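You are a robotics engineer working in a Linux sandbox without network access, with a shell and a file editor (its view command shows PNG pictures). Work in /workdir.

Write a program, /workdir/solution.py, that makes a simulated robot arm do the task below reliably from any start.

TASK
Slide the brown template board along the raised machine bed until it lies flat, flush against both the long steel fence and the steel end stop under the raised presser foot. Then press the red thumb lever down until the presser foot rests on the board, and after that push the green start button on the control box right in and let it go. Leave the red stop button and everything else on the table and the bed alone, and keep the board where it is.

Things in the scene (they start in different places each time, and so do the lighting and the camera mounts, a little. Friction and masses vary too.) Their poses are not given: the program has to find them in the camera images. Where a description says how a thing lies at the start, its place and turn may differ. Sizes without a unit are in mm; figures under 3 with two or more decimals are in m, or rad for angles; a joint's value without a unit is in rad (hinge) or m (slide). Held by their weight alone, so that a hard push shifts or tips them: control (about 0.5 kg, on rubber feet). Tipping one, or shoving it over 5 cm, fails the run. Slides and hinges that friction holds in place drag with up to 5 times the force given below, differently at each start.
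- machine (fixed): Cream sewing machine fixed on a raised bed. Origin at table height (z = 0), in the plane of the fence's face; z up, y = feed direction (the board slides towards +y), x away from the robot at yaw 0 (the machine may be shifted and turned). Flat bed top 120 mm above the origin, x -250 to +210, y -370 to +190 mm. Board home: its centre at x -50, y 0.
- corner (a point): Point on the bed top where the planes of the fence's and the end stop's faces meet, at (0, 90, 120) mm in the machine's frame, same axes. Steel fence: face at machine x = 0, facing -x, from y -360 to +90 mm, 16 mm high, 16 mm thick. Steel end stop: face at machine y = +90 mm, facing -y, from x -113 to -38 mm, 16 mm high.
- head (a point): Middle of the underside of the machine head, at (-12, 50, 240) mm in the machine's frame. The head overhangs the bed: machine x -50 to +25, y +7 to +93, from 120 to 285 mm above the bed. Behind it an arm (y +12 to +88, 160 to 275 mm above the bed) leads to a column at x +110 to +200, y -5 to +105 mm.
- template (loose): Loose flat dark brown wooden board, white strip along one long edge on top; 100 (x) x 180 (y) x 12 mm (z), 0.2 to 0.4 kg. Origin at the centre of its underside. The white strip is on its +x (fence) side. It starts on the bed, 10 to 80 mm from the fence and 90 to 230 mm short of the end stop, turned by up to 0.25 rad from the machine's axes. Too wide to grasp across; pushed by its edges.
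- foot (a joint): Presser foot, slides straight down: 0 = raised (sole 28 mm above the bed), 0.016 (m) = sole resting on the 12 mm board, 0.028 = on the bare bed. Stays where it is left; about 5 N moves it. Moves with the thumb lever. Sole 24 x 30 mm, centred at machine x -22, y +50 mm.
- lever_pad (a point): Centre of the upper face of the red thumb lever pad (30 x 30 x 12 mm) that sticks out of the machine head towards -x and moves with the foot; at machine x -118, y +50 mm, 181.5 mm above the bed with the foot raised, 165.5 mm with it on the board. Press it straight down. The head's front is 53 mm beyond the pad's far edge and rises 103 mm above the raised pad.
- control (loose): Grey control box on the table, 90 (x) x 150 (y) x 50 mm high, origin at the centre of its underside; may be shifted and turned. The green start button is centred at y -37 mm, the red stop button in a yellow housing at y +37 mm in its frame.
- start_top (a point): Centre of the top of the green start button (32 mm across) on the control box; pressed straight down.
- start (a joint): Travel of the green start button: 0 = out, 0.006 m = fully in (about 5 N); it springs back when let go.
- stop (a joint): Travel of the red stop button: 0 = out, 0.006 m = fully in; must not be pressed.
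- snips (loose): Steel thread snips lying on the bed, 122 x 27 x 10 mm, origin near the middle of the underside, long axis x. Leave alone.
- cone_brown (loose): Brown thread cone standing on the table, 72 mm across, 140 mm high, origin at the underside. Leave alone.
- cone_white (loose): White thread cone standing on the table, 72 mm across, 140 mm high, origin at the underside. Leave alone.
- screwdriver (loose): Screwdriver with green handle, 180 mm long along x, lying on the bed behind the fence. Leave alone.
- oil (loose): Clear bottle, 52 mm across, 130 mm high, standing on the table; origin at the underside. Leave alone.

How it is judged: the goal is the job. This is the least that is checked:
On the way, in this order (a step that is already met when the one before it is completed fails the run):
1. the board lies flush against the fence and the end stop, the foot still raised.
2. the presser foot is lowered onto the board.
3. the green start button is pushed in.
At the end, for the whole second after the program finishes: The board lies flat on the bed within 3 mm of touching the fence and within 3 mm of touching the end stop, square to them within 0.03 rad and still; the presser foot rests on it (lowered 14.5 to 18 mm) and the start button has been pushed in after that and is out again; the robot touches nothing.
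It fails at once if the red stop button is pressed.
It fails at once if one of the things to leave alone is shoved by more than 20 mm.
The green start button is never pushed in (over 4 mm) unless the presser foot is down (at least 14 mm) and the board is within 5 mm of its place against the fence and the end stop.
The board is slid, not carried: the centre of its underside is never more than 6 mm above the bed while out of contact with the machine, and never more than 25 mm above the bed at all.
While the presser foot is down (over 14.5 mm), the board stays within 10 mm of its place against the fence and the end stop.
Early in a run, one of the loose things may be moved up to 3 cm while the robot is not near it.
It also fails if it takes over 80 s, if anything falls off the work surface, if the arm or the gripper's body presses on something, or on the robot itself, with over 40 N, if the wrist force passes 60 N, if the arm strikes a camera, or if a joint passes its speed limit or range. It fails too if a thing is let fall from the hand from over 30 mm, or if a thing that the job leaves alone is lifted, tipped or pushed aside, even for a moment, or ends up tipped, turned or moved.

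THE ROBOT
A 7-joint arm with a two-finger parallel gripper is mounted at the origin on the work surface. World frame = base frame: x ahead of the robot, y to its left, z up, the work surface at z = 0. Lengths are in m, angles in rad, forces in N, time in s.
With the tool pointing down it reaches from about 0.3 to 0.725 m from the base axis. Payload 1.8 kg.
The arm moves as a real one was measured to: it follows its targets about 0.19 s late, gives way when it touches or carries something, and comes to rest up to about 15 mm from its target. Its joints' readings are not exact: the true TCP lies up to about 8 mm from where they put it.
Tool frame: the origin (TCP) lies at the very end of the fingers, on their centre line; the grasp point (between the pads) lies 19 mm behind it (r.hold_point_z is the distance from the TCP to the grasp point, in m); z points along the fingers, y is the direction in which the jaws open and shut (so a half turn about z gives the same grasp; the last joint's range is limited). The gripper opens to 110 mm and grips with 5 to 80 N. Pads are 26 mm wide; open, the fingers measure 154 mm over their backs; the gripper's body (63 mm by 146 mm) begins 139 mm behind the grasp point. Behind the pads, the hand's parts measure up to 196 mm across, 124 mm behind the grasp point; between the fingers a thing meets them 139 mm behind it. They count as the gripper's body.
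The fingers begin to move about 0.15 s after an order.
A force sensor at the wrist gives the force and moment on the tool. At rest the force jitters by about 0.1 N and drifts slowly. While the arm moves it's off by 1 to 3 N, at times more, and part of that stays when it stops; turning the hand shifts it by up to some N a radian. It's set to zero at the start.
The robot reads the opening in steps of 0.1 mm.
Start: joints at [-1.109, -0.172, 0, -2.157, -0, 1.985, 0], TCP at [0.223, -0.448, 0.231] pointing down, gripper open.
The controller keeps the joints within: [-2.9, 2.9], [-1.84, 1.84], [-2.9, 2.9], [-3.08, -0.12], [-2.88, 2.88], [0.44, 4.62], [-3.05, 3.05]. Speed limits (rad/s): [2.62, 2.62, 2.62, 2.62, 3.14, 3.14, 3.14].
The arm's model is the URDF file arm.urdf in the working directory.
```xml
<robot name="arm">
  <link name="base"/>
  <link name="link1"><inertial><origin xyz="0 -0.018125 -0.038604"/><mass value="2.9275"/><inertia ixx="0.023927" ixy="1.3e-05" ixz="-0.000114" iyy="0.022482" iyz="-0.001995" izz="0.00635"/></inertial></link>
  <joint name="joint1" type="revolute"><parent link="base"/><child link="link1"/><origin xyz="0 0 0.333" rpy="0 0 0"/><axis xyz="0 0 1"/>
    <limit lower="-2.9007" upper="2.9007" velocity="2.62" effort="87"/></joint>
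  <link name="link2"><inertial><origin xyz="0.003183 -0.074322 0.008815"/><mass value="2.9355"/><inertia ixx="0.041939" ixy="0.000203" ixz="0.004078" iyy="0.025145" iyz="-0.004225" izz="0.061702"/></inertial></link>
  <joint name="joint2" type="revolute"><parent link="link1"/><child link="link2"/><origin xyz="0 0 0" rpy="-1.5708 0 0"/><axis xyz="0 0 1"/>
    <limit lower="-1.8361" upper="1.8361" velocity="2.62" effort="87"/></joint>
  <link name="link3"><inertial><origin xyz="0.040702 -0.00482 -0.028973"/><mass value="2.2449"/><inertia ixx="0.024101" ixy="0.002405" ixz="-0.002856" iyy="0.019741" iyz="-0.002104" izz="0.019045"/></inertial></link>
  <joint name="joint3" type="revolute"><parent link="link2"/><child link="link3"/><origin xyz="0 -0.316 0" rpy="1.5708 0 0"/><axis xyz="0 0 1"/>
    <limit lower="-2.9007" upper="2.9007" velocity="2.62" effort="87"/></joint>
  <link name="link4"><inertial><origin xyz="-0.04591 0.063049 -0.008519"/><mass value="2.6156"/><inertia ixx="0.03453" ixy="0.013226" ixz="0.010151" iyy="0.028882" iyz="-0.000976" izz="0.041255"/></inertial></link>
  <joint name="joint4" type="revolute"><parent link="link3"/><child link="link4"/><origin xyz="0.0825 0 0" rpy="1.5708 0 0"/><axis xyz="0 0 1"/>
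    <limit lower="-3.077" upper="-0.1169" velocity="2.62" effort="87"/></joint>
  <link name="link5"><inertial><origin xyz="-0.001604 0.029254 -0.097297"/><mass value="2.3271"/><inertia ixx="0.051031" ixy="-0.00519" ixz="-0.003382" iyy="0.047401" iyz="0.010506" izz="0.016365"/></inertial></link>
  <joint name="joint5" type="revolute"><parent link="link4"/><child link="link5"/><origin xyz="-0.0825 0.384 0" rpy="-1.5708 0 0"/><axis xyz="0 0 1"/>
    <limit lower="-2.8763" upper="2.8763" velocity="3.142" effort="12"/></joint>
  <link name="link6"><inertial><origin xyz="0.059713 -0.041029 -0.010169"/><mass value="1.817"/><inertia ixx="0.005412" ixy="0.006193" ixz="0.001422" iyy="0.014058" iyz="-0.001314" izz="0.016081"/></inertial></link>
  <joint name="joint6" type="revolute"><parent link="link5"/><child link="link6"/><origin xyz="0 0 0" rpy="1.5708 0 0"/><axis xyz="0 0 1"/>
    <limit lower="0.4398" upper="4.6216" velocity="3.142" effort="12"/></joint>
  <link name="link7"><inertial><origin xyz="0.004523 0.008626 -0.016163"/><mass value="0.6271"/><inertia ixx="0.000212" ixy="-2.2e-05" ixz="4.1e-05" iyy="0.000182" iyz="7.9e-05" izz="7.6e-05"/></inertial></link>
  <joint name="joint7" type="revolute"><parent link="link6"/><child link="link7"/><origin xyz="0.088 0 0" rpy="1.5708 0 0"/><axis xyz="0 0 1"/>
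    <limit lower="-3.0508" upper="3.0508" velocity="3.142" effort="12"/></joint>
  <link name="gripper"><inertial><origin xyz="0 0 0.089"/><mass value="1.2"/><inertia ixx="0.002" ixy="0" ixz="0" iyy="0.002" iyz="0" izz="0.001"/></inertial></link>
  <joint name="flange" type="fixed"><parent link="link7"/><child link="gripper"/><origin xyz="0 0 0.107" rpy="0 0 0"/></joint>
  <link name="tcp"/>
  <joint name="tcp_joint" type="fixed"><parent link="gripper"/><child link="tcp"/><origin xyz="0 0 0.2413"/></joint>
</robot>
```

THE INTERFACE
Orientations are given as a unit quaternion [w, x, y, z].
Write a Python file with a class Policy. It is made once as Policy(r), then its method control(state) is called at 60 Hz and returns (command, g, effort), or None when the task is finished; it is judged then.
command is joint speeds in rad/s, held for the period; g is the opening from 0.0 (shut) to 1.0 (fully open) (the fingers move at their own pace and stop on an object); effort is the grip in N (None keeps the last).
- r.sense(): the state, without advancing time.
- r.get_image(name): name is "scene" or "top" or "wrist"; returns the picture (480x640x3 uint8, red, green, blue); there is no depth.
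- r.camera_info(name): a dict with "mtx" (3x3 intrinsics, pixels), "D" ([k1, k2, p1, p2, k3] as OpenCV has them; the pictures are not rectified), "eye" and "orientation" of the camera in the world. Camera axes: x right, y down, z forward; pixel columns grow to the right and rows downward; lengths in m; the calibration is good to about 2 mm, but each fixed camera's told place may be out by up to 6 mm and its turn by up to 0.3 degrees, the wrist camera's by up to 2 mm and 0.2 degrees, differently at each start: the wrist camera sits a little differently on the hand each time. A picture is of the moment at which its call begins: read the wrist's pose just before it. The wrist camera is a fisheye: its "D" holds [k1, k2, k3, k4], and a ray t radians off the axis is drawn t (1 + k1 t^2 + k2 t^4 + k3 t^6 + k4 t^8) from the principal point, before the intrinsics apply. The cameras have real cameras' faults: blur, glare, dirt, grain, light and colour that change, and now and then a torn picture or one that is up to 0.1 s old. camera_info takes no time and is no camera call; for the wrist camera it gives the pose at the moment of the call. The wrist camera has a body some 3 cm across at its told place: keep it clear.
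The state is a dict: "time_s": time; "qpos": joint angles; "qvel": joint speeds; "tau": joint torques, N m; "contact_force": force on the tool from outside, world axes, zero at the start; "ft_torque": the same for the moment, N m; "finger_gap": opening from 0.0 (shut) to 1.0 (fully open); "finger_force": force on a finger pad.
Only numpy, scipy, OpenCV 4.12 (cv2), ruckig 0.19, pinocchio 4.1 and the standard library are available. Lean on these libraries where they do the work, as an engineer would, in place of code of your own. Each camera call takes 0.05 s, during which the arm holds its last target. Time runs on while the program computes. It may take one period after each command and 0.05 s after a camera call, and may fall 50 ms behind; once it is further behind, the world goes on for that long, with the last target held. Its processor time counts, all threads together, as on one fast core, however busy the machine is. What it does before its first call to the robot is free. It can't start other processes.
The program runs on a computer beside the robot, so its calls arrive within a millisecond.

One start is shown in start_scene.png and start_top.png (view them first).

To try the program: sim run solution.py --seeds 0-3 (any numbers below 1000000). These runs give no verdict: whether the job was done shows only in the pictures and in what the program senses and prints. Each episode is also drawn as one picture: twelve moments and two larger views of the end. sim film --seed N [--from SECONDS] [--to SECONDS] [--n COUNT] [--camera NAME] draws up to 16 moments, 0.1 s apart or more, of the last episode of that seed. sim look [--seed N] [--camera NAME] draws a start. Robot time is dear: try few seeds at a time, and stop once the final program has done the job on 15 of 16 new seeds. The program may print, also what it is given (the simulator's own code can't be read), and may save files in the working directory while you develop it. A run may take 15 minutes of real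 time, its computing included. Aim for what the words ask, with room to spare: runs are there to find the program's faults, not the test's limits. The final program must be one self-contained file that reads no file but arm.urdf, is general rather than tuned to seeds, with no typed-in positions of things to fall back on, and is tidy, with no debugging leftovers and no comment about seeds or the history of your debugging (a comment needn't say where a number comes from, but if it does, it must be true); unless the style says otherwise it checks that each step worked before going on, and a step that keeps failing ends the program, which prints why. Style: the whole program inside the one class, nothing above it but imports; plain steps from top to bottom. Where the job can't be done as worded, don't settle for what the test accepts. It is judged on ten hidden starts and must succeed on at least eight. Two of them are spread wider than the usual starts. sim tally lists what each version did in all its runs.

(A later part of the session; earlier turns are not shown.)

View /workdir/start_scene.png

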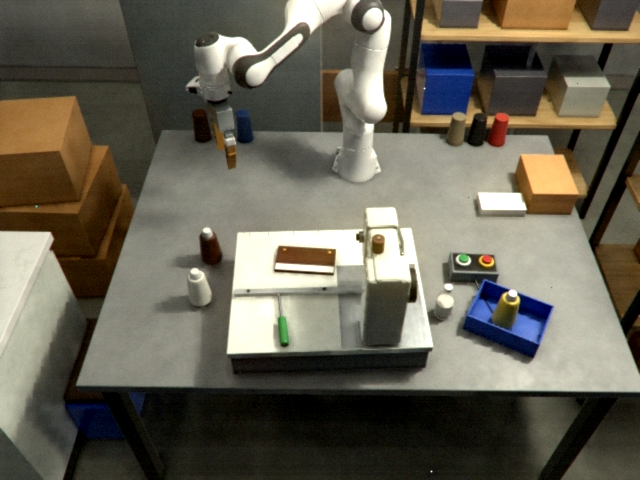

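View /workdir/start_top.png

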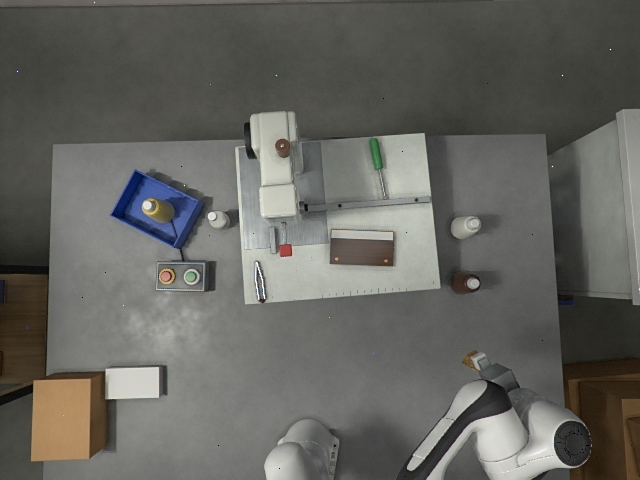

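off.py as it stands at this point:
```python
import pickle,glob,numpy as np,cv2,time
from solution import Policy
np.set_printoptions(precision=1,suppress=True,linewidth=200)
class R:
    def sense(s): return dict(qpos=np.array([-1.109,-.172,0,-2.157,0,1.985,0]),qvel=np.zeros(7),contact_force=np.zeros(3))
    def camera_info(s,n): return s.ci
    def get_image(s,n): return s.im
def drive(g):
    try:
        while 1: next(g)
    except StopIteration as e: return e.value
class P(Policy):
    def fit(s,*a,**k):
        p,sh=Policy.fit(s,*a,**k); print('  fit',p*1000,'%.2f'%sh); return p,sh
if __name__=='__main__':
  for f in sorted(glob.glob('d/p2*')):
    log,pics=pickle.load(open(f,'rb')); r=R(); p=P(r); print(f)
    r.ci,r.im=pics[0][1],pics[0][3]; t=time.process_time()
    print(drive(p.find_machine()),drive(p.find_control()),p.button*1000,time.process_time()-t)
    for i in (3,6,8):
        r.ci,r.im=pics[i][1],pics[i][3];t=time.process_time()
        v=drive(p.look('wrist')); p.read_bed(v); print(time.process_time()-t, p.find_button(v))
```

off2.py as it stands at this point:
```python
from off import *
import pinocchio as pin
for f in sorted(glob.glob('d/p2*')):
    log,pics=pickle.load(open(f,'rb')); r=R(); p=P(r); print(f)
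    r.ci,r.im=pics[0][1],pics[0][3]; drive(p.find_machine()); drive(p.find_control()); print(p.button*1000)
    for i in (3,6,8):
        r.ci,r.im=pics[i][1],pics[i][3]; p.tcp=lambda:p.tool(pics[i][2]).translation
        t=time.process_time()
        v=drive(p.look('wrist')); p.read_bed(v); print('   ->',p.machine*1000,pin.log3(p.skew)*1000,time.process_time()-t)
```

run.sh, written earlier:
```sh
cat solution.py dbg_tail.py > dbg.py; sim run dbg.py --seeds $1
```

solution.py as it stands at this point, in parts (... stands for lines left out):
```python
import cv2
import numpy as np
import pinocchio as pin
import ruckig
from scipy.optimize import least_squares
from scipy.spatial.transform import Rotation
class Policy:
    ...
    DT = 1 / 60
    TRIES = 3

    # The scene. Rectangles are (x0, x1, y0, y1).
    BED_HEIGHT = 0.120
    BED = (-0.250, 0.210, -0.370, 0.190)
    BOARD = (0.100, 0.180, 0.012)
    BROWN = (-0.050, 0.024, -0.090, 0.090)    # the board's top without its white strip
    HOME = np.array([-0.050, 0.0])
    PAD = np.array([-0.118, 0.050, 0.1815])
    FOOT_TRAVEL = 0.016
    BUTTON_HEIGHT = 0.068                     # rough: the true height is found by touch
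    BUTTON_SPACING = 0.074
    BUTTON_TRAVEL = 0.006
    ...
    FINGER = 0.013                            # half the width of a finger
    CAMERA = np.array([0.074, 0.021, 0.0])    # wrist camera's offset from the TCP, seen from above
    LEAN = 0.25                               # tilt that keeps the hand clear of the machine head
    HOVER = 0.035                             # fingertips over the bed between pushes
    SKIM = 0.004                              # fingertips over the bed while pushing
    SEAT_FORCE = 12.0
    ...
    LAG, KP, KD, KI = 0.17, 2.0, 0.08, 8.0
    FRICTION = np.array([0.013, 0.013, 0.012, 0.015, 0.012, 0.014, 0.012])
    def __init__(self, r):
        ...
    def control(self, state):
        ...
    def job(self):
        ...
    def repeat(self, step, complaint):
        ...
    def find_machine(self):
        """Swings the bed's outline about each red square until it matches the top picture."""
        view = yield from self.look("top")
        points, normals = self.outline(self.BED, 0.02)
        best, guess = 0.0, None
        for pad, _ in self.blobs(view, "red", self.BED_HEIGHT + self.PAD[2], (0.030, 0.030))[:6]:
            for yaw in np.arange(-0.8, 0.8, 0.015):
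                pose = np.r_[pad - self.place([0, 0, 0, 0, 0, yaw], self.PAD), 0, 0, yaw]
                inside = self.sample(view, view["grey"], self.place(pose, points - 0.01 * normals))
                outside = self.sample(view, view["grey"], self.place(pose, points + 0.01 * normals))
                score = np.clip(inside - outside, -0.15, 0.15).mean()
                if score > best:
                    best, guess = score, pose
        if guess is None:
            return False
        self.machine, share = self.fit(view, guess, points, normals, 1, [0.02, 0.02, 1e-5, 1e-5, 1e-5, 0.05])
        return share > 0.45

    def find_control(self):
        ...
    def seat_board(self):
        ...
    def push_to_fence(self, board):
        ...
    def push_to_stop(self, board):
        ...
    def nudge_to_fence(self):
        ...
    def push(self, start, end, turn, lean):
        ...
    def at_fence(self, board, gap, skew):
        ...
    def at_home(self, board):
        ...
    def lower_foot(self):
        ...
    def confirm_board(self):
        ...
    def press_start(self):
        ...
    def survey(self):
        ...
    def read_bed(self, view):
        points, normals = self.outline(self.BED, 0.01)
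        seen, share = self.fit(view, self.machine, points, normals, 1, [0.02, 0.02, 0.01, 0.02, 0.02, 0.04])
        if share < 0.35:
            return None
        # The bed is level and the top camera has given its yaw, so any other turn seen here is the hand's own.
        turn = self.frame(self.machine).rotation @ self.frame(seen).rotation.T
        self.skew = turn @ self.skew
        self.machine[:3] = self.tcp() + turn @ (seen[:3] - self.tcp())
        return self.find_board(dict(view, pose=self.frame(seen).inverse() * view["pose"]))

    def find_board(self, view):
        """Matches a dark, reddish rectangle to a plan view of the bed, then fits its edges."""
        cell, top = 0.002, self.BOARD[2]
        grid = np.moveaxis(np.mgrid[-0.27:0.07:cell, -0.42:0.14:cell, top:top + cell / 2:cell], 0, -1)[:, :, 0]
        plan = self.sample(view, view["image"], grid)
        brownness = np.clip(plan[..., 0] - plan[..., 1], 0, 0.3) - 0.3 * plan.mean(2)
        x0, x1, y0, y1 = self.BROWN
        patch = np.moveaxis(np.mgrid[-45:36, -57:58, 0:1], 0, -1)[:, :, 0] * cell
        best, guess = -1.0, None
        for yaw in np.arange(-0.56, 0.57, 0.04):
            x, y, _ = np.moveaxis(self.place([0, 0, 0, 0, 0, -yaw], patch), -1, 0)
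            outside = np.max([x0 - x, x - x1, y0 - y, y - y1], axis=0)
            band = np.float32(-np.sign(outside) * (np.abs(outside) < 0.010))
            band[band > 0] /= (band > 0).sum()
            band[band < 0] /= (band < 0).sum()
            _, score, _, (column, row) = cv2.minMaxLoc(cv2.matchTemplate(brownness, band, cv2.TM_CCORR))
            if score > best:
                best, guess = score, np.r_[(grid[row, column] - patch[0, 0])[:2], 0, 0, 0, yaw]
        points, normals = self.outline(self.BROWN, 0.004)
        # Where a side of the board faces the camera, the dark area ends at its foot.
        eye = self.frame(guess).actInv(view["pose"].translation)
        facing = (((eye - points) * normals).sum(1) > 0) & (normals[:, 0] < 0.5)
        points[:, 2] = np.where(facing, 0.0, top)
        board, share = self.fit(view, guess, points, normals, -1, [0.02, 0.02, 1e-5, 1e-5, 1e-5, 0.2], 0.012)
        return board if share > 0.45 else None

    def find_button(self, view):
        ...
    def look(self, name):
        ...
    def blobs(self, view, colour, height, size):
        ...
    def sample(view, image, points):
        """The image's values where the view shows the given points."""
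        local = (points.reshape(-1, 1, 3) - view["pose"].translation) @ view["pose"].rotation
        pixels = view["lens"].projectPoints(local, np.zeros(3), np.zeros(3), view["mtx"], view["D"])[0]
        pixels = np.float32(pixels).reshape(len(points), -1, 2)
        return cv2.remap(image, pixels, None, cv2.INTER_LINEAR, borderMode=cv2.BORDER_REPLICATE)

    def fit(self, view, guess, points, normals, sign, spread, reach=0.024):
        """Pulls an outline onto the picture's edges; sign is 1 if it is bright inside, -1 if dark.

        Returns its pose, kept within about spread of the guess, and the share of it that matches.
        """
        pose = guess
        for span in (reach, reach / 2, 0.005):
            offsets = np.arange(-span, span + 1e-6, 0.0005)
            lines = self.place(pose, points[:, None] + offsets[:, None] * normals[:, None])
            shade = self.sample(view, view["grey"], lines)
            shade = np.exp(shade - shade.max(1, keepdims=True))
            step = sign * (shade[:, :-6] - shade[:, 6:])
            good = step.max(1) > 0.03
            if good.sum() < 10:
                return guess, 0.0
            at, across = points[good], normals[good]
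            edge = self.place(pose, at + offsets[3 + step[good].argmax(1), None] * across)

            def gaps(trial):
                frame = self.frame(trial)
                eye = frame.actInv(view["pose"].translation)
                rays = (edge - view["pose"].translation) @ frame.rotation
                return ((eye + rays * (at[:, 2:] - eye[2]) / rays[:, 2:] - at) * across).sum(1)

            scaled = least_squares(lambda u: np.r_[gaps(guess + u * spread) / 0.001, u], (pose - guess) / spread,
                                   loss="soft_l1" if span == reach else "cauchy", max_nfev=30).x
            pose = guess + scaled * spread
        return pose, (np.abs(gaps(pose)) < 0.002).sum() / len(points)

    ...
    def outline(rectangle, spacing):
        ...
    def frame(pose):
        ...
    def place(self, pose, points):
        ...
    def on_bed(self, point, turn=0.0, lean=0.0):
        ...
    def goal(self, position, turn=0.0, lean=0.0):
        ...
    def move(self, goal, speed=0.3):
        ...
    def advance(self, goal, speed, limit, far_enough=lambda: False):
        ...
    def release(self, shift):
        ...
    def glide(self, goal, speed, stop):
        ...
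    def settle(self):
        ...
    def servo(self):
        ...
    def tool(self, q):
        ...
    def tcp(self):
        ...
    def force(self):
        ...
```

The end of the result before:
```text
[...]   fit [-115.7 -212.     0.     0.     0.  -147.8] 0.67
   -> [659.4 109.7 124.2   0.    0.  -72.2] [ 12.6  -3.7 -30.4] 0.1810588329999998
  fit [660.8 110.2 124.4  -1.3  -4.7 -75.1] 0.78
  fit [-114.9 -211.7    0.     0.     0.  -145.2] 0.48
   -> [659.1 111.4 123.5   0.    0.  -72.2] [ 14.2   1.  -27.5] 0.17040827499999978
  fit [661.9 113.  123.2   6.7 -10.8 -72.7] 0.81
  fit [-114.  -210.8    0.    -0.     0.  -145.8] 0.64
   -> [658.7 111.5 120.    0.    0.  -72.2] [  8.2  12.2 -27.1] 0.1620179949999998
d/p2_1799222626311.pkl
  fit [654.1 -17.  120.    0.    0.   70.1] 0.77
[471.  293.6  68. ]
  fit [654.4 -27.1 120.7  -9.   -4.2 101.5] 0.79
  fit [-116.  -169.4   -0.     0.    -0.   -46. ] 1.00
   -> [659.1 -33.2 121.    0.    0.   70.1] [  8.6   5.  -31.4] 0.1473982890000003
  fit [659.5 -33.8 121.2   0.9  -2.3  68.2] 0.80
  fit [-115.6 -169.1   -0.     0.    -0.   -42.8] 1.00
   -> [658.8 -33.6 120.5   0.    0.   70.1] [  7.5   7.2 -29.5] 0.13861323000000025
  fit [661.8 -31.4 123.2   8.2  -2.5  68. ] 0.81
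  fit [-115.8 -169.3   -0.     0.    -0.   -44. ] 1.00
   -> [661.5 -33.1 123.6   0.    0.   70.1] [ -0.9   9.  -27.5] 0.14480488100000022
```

```bash
cd /workdir; cat > off3.py <<'E'
from off import *
import pinocchio as pin
class Q(Policy):
    def find_board(s,view):
        b=Policy.find_board(s,view)
        if b is None: b=s.last
        grid=np.moveaxis(np.mgrid[.08:-.08:-.0005,.12:-.12:-.0005,.012:.0121],0,-1)[:,:,0]
        pl=s.sample(view,view['image'],s.place(b,grid))
        im=np.exp(pl)-8; im=np.uint8(np.clip(im*220/np.percentile(im,90),0,255))[...,::-1].copy()
        t=cv2.cvtColor(np.uint8(np.clip((pl[...,0]-pl[...,1])*500+50,0,255)),cv2.COLOR_GRAY2BGR)
        for i in (im,t):
          for x in (60,112,260):
            for y in (60,420): cv2.drawMarker(i,(y,x),(0,255,0),0,9)
        s.out.append(np.hstack([im,t])); return b
    def fit(s,*a,**k):
        p,sh=Policy.fit(s,*a,**k); s.last=p; print('  fit',p*1000,'%.2f'%sh); return p,sh
if __name__=='__main__':
  rows=[]
  for f in sorted(glob.glob('d/p2*')):
    log,pics=pickle.load(open(f,'rb')); r=R(); p=Q(r); p.out=[]
    r.ci,r.im=pics[0][1],pics[0][3]; drive(p.find_machine())
    for i in (3,6):
        r.ci,r.im=pics[i][1],pics[i][3]; p.tcp=lambda:p.tool(pics[i][2]).translation
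        v=drive(p.look('wrist')); p.read_bed(v)
    rows.append(np.hstack(p.out))
  cv2.imwrite('d/a.png',np.vstack(rows))
E
python3 off3.py >/dev/null
```

View /workdir/d/a.png

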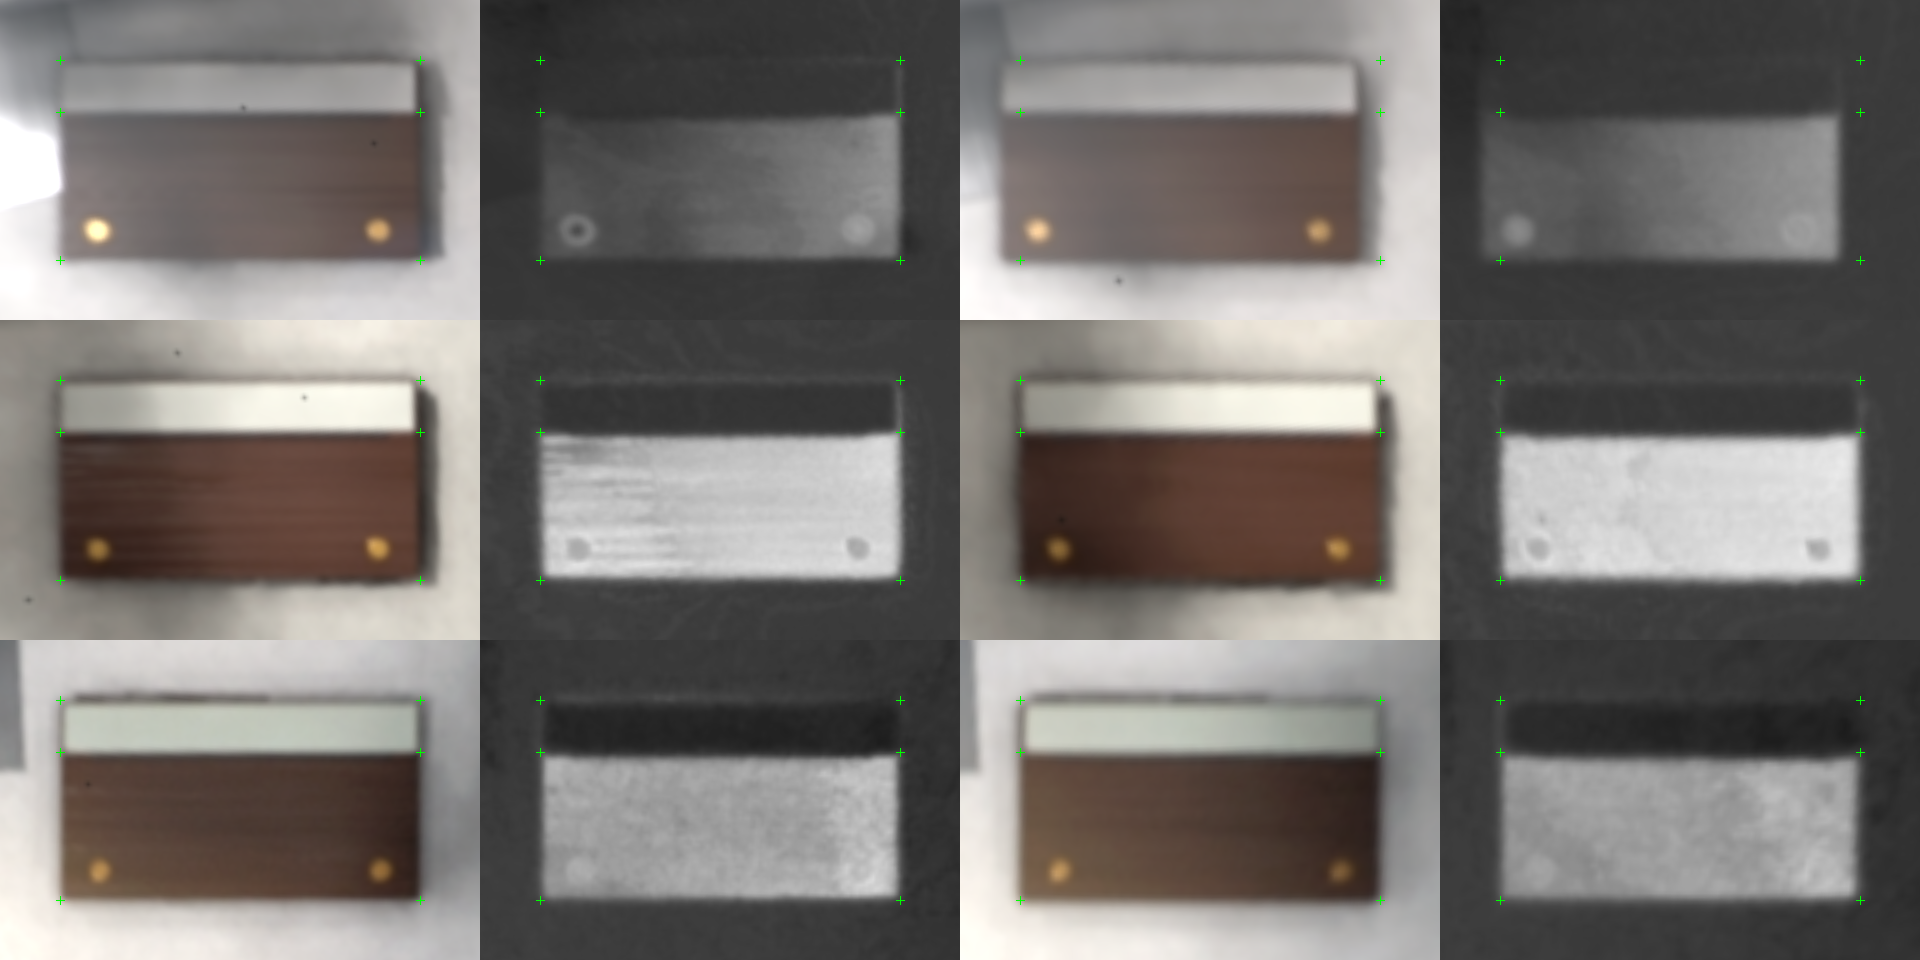

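```bash
cd /workdir; python3 - <<'E'
s=open('solution.py').read()
s=s.replace('''    def fit(self, view, guess, points, normals, sign, spread, reach=0.024):
        """Pulls an outline onto the picture's edges; sign is 1 if it is bright inside, -1 if dark.
''','''    def fit(self, view, image, guess, points, normals, spread, reach=0.024):
        """Pulls an outline onto the edges of a shape that is bright in the image.
''')
s=s.replace('''            shade = self.sample(view, view["grey"], lines)
            shade = np.exp(shade - shade.max(1, keepdims=True))
            step = sign * (shade[:, :-6] - shade[:, 6:])
            good = step.max(1) > 0.03
''','''            shade = self.sample(view, image, lines)
            step = shade[:, :-6] - shade[:, 6:]
            good = step.max(1) > 0.15 * np.percentile(step.max(1), 75)
''')
s=s.replace("self.machine, share = self.fit(view, guess, points, normals, 1, [0.02, 0.02, 1e-5, 1e-5, 1e-5, 0.05])",
"spread = [0.02, 0.02, 1e-5, 1e-5, 1e-5, 0.05]\n        self.machine, share = self.fit(view, np.exp(view[\"grey\"]), guess, points, normals, spread)")
s=s.replace("seen, share = self.fit(view, self.machine, points, normals, 1, [0.02, 0.02, 0.01, 0.02, 0.02, 0.04])",
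"spread = [0.02, 0.02, 0.01, 0.02, 0.02, 0.04]\n        seen, share = self.fit(view, np.exp(view[\"grey\"]), self.machine, points, normals, spread)")
s=s.replace("board, share = self.fit(view, guess, points, normals, -1, [0.02, 0.02, 1e-5, 1e-5, 1e-5, 0.2], 0.012)",
"""red, green, _ = cv2.split(np.exp(view["image"] / 2))
        board, share = self.fit(view, red - green, guess, points, normals, [0.02, 0.02, 1e-5, 1e-5, 1e-5, 0.2], 0.012)""")
s=s.replace("the dark area ends at its foot","the brown area ends at its foot")
s=s.replace("(-0.050, 0.024,","(-0.050, 0.023,")
open('solution.py','w').write(s)
E
python3 off2.py; sh run.sh 1
```

```text
d/p2_1799222626157.pkl
  fit [690.   68.3 120.    0.   -0.  -66.3] 0.92
[527.4 415.2  68. ]
  fit [676.5  65.5 118.4 -12.4  -4.2 -37.2] 0.76
  fit [-101.9 -132.7   -0.    -0.    -0.  -224.5] 0.66
   -> [683.7  59.8 120.8   0.   -0.  -66.3] [ 12.6   3.5 -29. ] 0.1970917539999999
  fit [684.6  59.7 120.9  -1.8  -1.9 -69.7] 0.74
  fit [-100.1 -133.7   -0.    -0.    -0.  -218.8] 0.65
   -> [683.6  61.3 120.6   0.   -0.  -66.3] [ 14.5   5.4 -25.5] 0.1698272219999999
  fit [686.7  63.1 121.3   5.6  -4.8 -67.3] 0.85
  fit [ -99.4 -133.2   -0.     0.     0.  -220.8] 0.64
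   -> [685.3  61.9 119.9   0.   -0.  -66.3] [  9.1  10.4 -24.5] 0.18190196699999994
d/p2_1799222626199.pkl
  fit [656.7 111.9 120.    0.    0.  -72. ] 0.84
[484.2 441.9  68. ]
  fit [649.5 114.9 119.8 -11.9   4.  -41.8] 0.78
  fit [-115.1 -212.    -0.    -0.    -0.  -145. ] 0.80
   -> [659.6 109.5 124.5   0.    0.  -72. ] [ 11.6  -4.7 -30.2] 0.19185716000000008
  fit [660.7 109.9 124.8  -1.5  -7.3 -74.7] 0.77
  fit [-113.5 -211.5   -0.    -0.    -0.  -149.9] 0.69
   -> [658.4 111.2 123.2   0.    0.  -72. ] [ 13.5   2.5 -27.5] 0.1952373660000002
  fit [661.2 112.  123.7  11.4 -11.  -72.9] 0.80
  fit [-115.5 -211.7   -0.     0.    -0.  -138.2] 0.51
   -> [658.  109.4 120.2   0.    0.  -72. ] [  2.8  14.2 -26.8] 0.1763804630000001
d/p2_1799222626311.pkl
  fit [654.2 -16.9 120.    0.    0.   71.1] 0.79
[471.  293.6  68. ]
  fit [654.3 -26.4 120.4 -12.6  -2.3 102.1] 0.77
  fit [-115.7 -170.5   -0.     0.    -0.   -37.6] 0.76
   -> [659.2 -31.9 121.8   0.    0.   71.1] [ 12.4   3.3 -31. ] 0.2084677410000002
  fit [659.8 -32.1 121.3   0.4  -4.2  68.5] 0.79
  fit [-113.7 -171.3   -0.     0.    -0.   -43.9] 0.52
   -> [658.6 -31.6 120.1   0.    0.   71.1] [ 11.6   7.5 -28.5] 0.2001293070000001
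  fit [661.9 -30.  123.6  13.5   0.6  69.3] 0.73
  fit [-114.3 -171.3   -0.     0.    -0.   -37.3] 0.50
   -> [662.5 -33.2 125.5   0.    0.   71.1] [ -1.8   5.8 -26.8] 0.2189809079999998
seed 1: ran (65.43 s, 0.34 s of it while the program computed)
  peaks (forces smoothed over 0.04 s; joint_speed as a share of its limit): {'wrist_N': 24.67, 'joint_speed': 0.55}
  printed:
      0.3 fit [654.2 -16.9 120.    0.    0.   70.7] 0.74
      0.7 button [471.  293.6  68. ]
      3.9 fit [656.8 -27.6 121.  -11.3  -2.8 102.2] 0.67
      3.9 fit [-115.7 -169.9   -0.     0.    -0.   -40.8] 0.64
      7.5   adv lim 4.0 True [-191.3 -169.7    0.6] [-1.1  0.6  4.5]
     10.1   adv lim 12.0 False [-119.2 -168.2    4.9] [1.  0.9 0.3]
     11.6   adv lim 12.0 True [-110.6 -169.2    4.5] [-12.1   0.    3.1]
     15.1 fit [660.6 -33.2 122.    2.7  -1.7  70.3] 0.69
     15.1 fit [ -49.3 -165.9   -0.     0.    -0.     5.3] 0.70
     19.1   adv lim 4.0 True [ -70.2 -277.5    1.7] [-2.8  1.7  5.5]
     23.2   adv lim 12.0 False [ -61.1 -112.7    5.9] [ 0.6 -0.2  0. ]
     24.7   adv lim 12.0 True [-59.8 -99.9   5.7] [  0.7 -12.1  -1.5]
     29.1   adv lim 4.0 True [-126.4  -35.     1.5] [-2.2  0.7  4.4]
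     32.3   adv lim 12.0 True [-100.3  -35.     5.3] [-12.4  -1.4   6.4]
     36.6 fit [660.4 -33.  121.1  -1.8   1.1  70.7] 0.71
     36.6 fit [-49.1   0.7  -0.    0.   -0.   -2.1] 0.68
     44.4   adv lim 2.5 True [-116.2   50.4  182.2] [-0.5  0.1  4.6]
     45.4   adv lim 38.0 True [-116.2   50.5  171.9] [-1.1 -0.1 11.4]
     46.6   adv lim 23.4 True [-116.    50.6  164.8] [-5.  -0.9 23.5]
     50.5 fit [660.3 -33.  121.5   0.3  -1.1  70.9] 0.62
     50.5 fit [-48.9   0.8  -0.    0.   -0.   -3.1] 0.69
     56.0 button [480.5 285.2  68. ]
     58.7   adv lim 1.2 True [-157.4  330.2  -35.2] [ 0.7 -0.   1.3]
     61.4   adv lim 14.0 True [-156.3  330.4  -53.7] [-2.  -0.8 14.1]
    Done: board seated, foot down, start pressed.
    d/r_1799223110226.pkl
seed 1 drawn, picture: /workdir/pics/film_5_1.png
1 run
```

View /workdir/pics/film_5_1.png

```bash
cd /workdir; cat > plot.py <<'E'
import pickle,glob,sys,numpy as np,cv2
f=sys.argv[1] if len(sys.argv)>1 and sys.argv[1]!='-' else sorted(glob.glob('d/r_*'))[-1]
L,pics,ev=pickle.load(open(f,'rb'))
t=L[:,0]; W=1900
def panel(ys,lo,hi,name,step):
    im=np.full((300,W,3),255,np.uint8)
    for v in np.arange(lo,hi,step):
        y=int(300-(v-lo)/(hi-lo)*300); cv2.line(im,(0,y),(W,y),(220,220,220)); cv2.putText(im,'%g'%v,(0,y),0,.4,(0,0,0))
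    for s in range(0,int(t[-1]),5): x=int(s/t[-1]*W); cv2.line(im,(x,0),(x,300),(220,220,220)); cv2.putText(im,str(s),(x,298),0,.4,(0,0,0))
    for y,c in zip(ys.T,[(0,0,255),(0,160,0),(255,0,0)]):
        cv2.polylines(im,[np.int32(np.c_[t/t[-1]*W,300-(y-lo)/(hi-lo)*300])],0,c,1,cv2.LINE_AA)
    cv2.putText(im,name,(40,15),0,.5,(0,0,0)); return im
cv2.imwrite('d/a.png',np.vstack([panel((L[:,1:4]-L[:,4:7])*1000,-12,12,'err mm',2),panel(L[:,12:15],-20,40,'force',5),panel(L[:,1:4],-.4,.8,'pos',.1)]))
if len(sys.argv)>2:
  for a,b in [(float(x) for x in s.split(':')) for s in sys.argv[2:]]:
    for l in L[(t>a)&(t<b)][::4]: print('%.2f'%l[0],np.round(l[1:4]*1000,1),np.round(l[6]*1000,1),np.round(l[12:15],1))
E
python3 plot.py - 43.9:47 57.8:62
```

View /workdir/d/a.png

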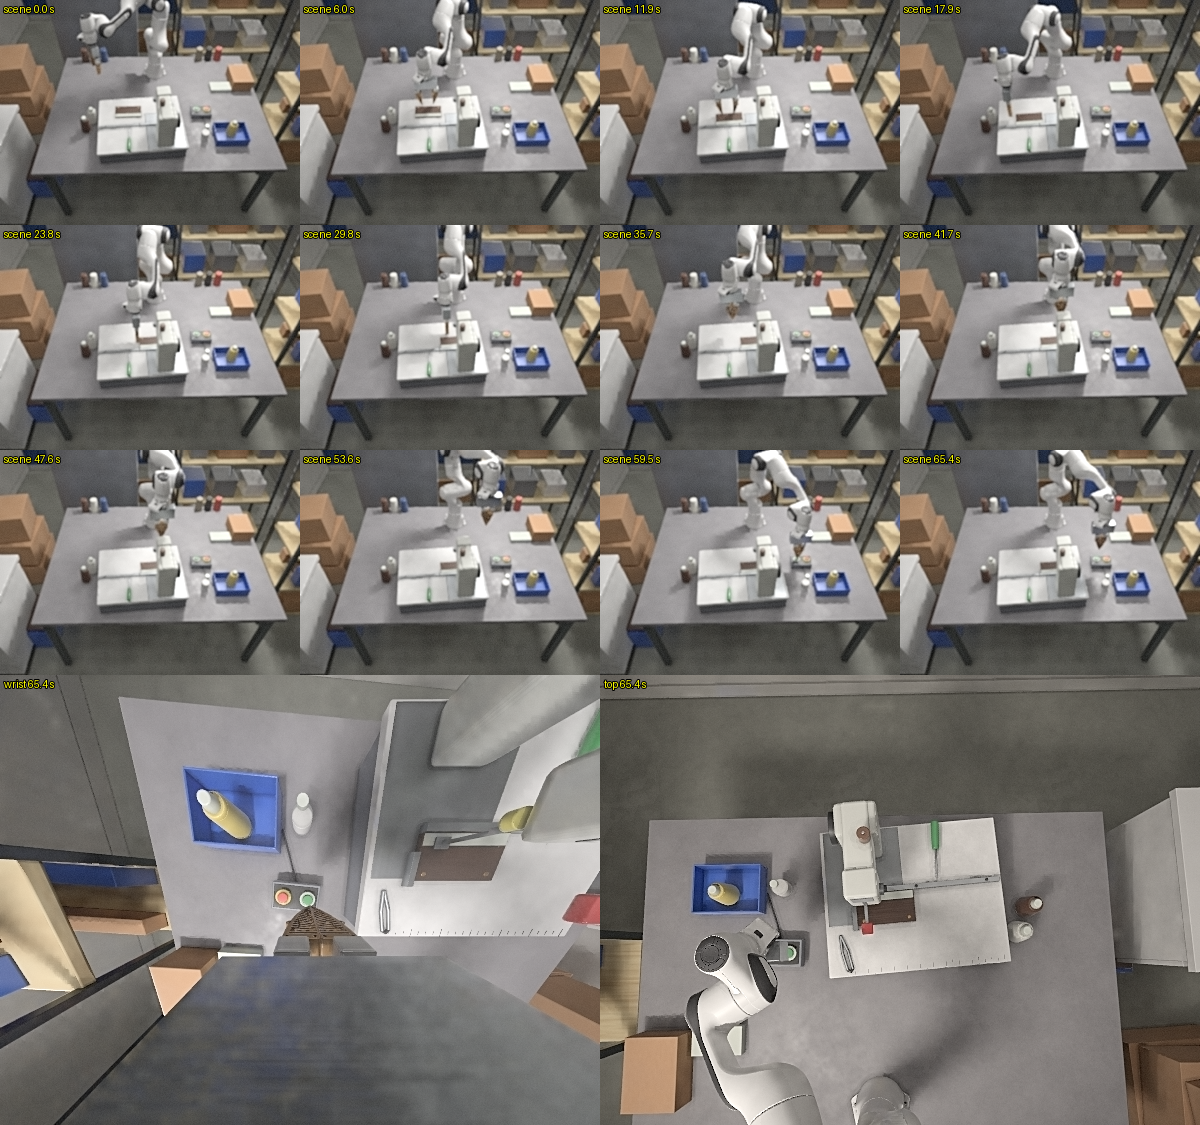

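```text
43.91 [541.3   9.3 309.6] 308.9 [ 0.  -0.2  0.3]
43.98 [541.2   9.3 308. ] 308.1 [0.2 0.1 0.1]
44.04 [540.7   9.3 306.5] 307.3 [-0.2  0.3 -0.3]
44.11 [540.5   9.3 305.8] 306.5 [-0.1  0.1 -0.1]
44.17 [541.2   9.3 305.7] 305.7 [0.  0.  0.2]
44.24 [541.6   9.3 305.5] 304.9 [0.1 0.2 0.4]
44.31 [541.2   9.3 304.6] 304.1 [ 0.   0.3 -0. ]
44.38 [541.2   9.2 303.6] 303.7 [-1.8  0.2  5.6]
44.44 [541.2   9.3 303.9] 303.2 [-0.8 -0.1  2.6]
44.51 [541.2   9.2 303.9] 302.4 [-0.3  0.3  2.8]
44.58 [541.2   9.3 303.6] 301.6 [-1.6 -0.1  6. ]
44.64 [541.2   9.3 303.5] 300.8 [-1.8  0.   6.9]
44.71 [541.3   9.2 303.3] 300.0 [-2.7  0.1  9.6]
44.77 [541.3   9.3 303.2] 299.2 [-2.9 -0.1 10.5]
44.84 [541.3   9.3 302.6] 298.4 [-2.7 -0.1 11.4]
44.91 [541.2   9.3 301.1] 297.6 [-2.7 -0.2 11.9]
44.98 [541.2   9.3 299.2] 296.8 [-2.4 -0.4 11.1]
45.04 [541.2   9.3 297.6] 296.0 [-1.8 -0.  10.9]
45.11 [541.1   9.3 296.5] 295.2 [-1.7 -0.1 10.8]
45.17 [541.1   9.3 295.8] 294.4 [-1.7 -0.1 11.1]
45.24 [541.1   9.3 295.2] 293.6 [-1.8 -0.1 11.1]
45.31 [541.1   9.3 294.3] 292.8 [-1.2 -0.2 11.1]
45.38 [541.1   9.3 293.2] 292.3 [-1.1 -0.2 11.4]
45.44 [541.1   9.3 292.1] 291.9 [-1.  -0.3 10.3]
45.51 [541.1   9.4 291.9] 291.4 [-0.9 -0.3 10.6]
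45.58 [541.1   9.4 291.7] 290.9 [-0.9 -0.5 10.9]
45.64 [541.1   9.4 291.2] 290.3 [-0.9 -0.5 10.9]
45.71 [541.1   9.4 290.4] 289.8 [-1.1 -0.5 11. ]
45.77 [541.1   9.4 289.4] 289.3 [-1.2 -0.5 11.1]
45.84 [541.1   9.4 288.5] 288.7 [-1.3 -0.7 10.9]
45.91 [541.1   9.4 287.9] 288.2 [-1.3 -0.5 10.7]
45.98 [541.1   9.4 287.6] 287.7 [-1.2 -0.5 10.8]
46.04 [541.1   9.4 287.2] 287.1 [-1.2 -0.6 10.9]
46.11 [541.1   9.4 287.1] 286.6 [-2.1 -0.4 12.7]
46.17 [541.1   9.4 287.1] 286.1 [-2.1 -0.5 12.8]
46.24 [541.2   9.4 286.9] 285.5 [-2.6 -0.6 14.6]
46.31 [541.2   9.4 286.9] 285.0 [-3.1 -0.7 15.8]
46.38 [541.2   9.4 286.8] 284.5 [-3.5 -0.7 17.5]
46.44 [541.2   9.4 286.6] 283.9 [-4.1 -0.6 19.1]
46.51 [541.2   9.4 286.6] 283.4 [-4.5 -0.8 20.8]
46.58 [541.2   9.4 286.5] 282.9 [-4.9 -1.  22.3]
46.64 [541.2   9.4 286.4] 282.6 [-5.1 -1.1 23.7]
46.71 [541.3   9.4 286.6] 283.3 [-4.2 -0.9 21.3]
46.77 [541.6   9.4 288.2] 285.7 [ 0.2 -0.1  1.4]
46.84 [541.6   9.5 288.1] 290.5 [-0.2 -0.   0.9]
46.91 [542.3   9.5 290.2] 296.8 [-0.   0.1 -2.7]
46.98 [540.8   9.5 297.9] 303.5 [-0.7  0.5 -1.8]
57.81 [481.9 286.4  83.9] 86.0 [-0.6  0.  -3.7]
57.88 [484.2 287.8  88.3] 86.0 [ 0.2  0.4 -2.4]
57.94 [484.5 288.   92.4] 86.0 [ 0.1  0.4 -0.6]
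58.01 [482.2 286.6  93.3] 86.0 [-1.3  0.3 -1.3]
58.08 [480.5 285.6  91.4] 86.0 [-0.7  0.1 -1.7]
58.14 [478.7 284.5  88.3] 86.0 [-1.  -0.2 -2.6]
58.21 [477.8 284.   86.1] 86.0 [-0.7  0.3 -3.2]
58.27 [478.  284.1  85.5] 86.0 [-0.7  0.3 -2.9]
58.34 [479.4 285.   86.1] 86.0 [-0.3  0.7 -2.2]
58.41 [480.1 285.4  86.5] 86.0 [-0.1  0.3 -2. ]
58.48 [480.1 285.4  86.5] 86.0 [-0.5  0.1 -2.4]
58.54 [480.1 285.4  86.5] 86.0 [-0.4  0.1 -2.4]
58.61 [480.1 285.4  86.5] 85.8 [ 0.1 -0.1 -0. ]
58.67 [480.1 285.3  86.5] 85.1 [0.  0.  0.6]
58.74 [479.4 284.9  84.9] 84.8 [ 0.3 -0.1  1.5]
58.81 [478.4 284.2  81.6] 84.3 [-0.9 -0.5 -1.9]
58.88 [479.  284.5  79.9] 83.7 [ 0.5  0.1 -0.6]
58.94 [479.4 284.7  79.6] 83.2 [-0.2 -0.   0.1]
59.01 [479.4 284.7  79.7] 82.7 [-0.  -0.  -0.3]
59.08 [479.5 284.7  79.7] 82.1 [-0.1 -0.  -0.2]
59.14 [479.7 284.8  79.8] 81.6 [ 0.1  0.1 -0.1]
59.21 [480.  285.   79.9] 81.1 [0.  0.1 0.1]
59.27 [480.1 285.1  79.9] 80.5 [0.  0.1 0.1]
59.34 [480.1 285.1  79.9] 80.0 [-0.1 -0.  -0. ]
59.41 [480.3 285.2  79.9] 79.5 [-0.1 -0.1  0. ]
59.48 [480.5 285.3  80. ] 78.9 [0.1 0.1 0.1]
59.54 [480.6 285.3  79.9] 78.4 [0.2 0.1 0.2]
59.61 [480.7 285.4  79.3] 77.9 [0.1 0.1 0.2]
59.67 [480.8 285.4  78.2] 77.3 [0.2 0.4 0. ]
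59.74 [480.9 285.5  76.9] 76.8 [ 0.1  0.4 -0.1]
59.81 [480.8 285.4  75.8] 76.3 [ 0.1  0.2 -0.4]
59.88 [480.7 285.4  75.3] 75.7 [ 0.1  0.1 -0.2]
59.94 [480.9 285.5  75.2] 75.2 [ 0.3 -0.1 -0.3]
60.01 [481.  285.6  75.1] 74.7 [0.  0.1 0. ]
60.08 [480.9 285.5  74.8] 74.1 [0.1 0.2 0.7]
60.14 [481.  285.5  74.6] 73.6 [-0.2  0.   1.1]
60.21 [480.9 285.5  74.4] 73.1 [0.1 0.  1.5]
60.27 [480.9 285.5  74. ] 72.5 [-0.1  0.   1.8]
60.34 [480.9 285.5  73.4] 72.0 [0.4 0.  2.1]
60.41 [480.9 285.5  72.5] 71.5 [0.1 0.1 2.1]
60.48 [480.9 285.5  71.8] 70.9 [-0.  -0.2  2.7]
60.54 [480.9 285.5  71.3] 70.4 [-0.1  0.1  3.1]
60.61 [480.9 285.5  71. ] 69.9 [-0.2  0.   3.3]
60.67 [480.9 285.5  70.6] 69.3 [-0.1  0.4  3.6]
60.74 [480.9 285.5  70. ] 68.8 [-0.2  0.4  4.2]
60.81 [480.9 285.5  69.4] 68.3 [-0.1 -0.   4.4]
60.88 [480.9 285.5  68.7] 67.7 [-0.2  0.3  4.7]
60.94 [480.9 285.5  68.2] 67.2 [-0.2  0.3  6.3]
61.01 [480.9 285.5  68.2] 66.7 [-0.6 -0.1  6.9]
61.08 [480.9 285.5  68.1] 66.1 [-0.6  0.1  7.2]
61.14 [480.9 285.5  68. ] 65.6 [-0.9 -0.1  8.7]
61.21 [480.9 285.5  67.8] 65.1 [-1.1 -0.4 10.5]
61.27 [480.9 285.5  67.8] 64.5 [-1.2 -0.5 11.3]
61.34 [480.9 285.5  67.6] 64.0 [-1.7 -0.8 13.1]
61.41 [480.9 285.5  67.5] 64.0 [-2.  -0.8 14.8]
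61.48 [481.2 285.7  67.8] 64.9 [-3.3 -1.8 11.3]
61.54 [481.9 286.1  69.2] 68.0 [-3.  -1.8  4.1]
61.61 [482.6 286.5  70.9] 73.3 [-2.1 -1.5  2.6]
61.67 [482.4 286.4  75.1] 79.7 [-0.5 -1.2 -0.8]
61.74 [483.1 286.8  83.3] 86.4 [ 0.4 -0.7 -2.1]
61.81 [484.8 287.8  94.7] 93.1 [1.7 0.2 0.1]
61.88 [485.4 288.2 105.6] 99.7 [0.8 1.3 2. ]
61.94 [482.9 286.7 112.8] 106.4 [-0.1  0.6  1.7]
```

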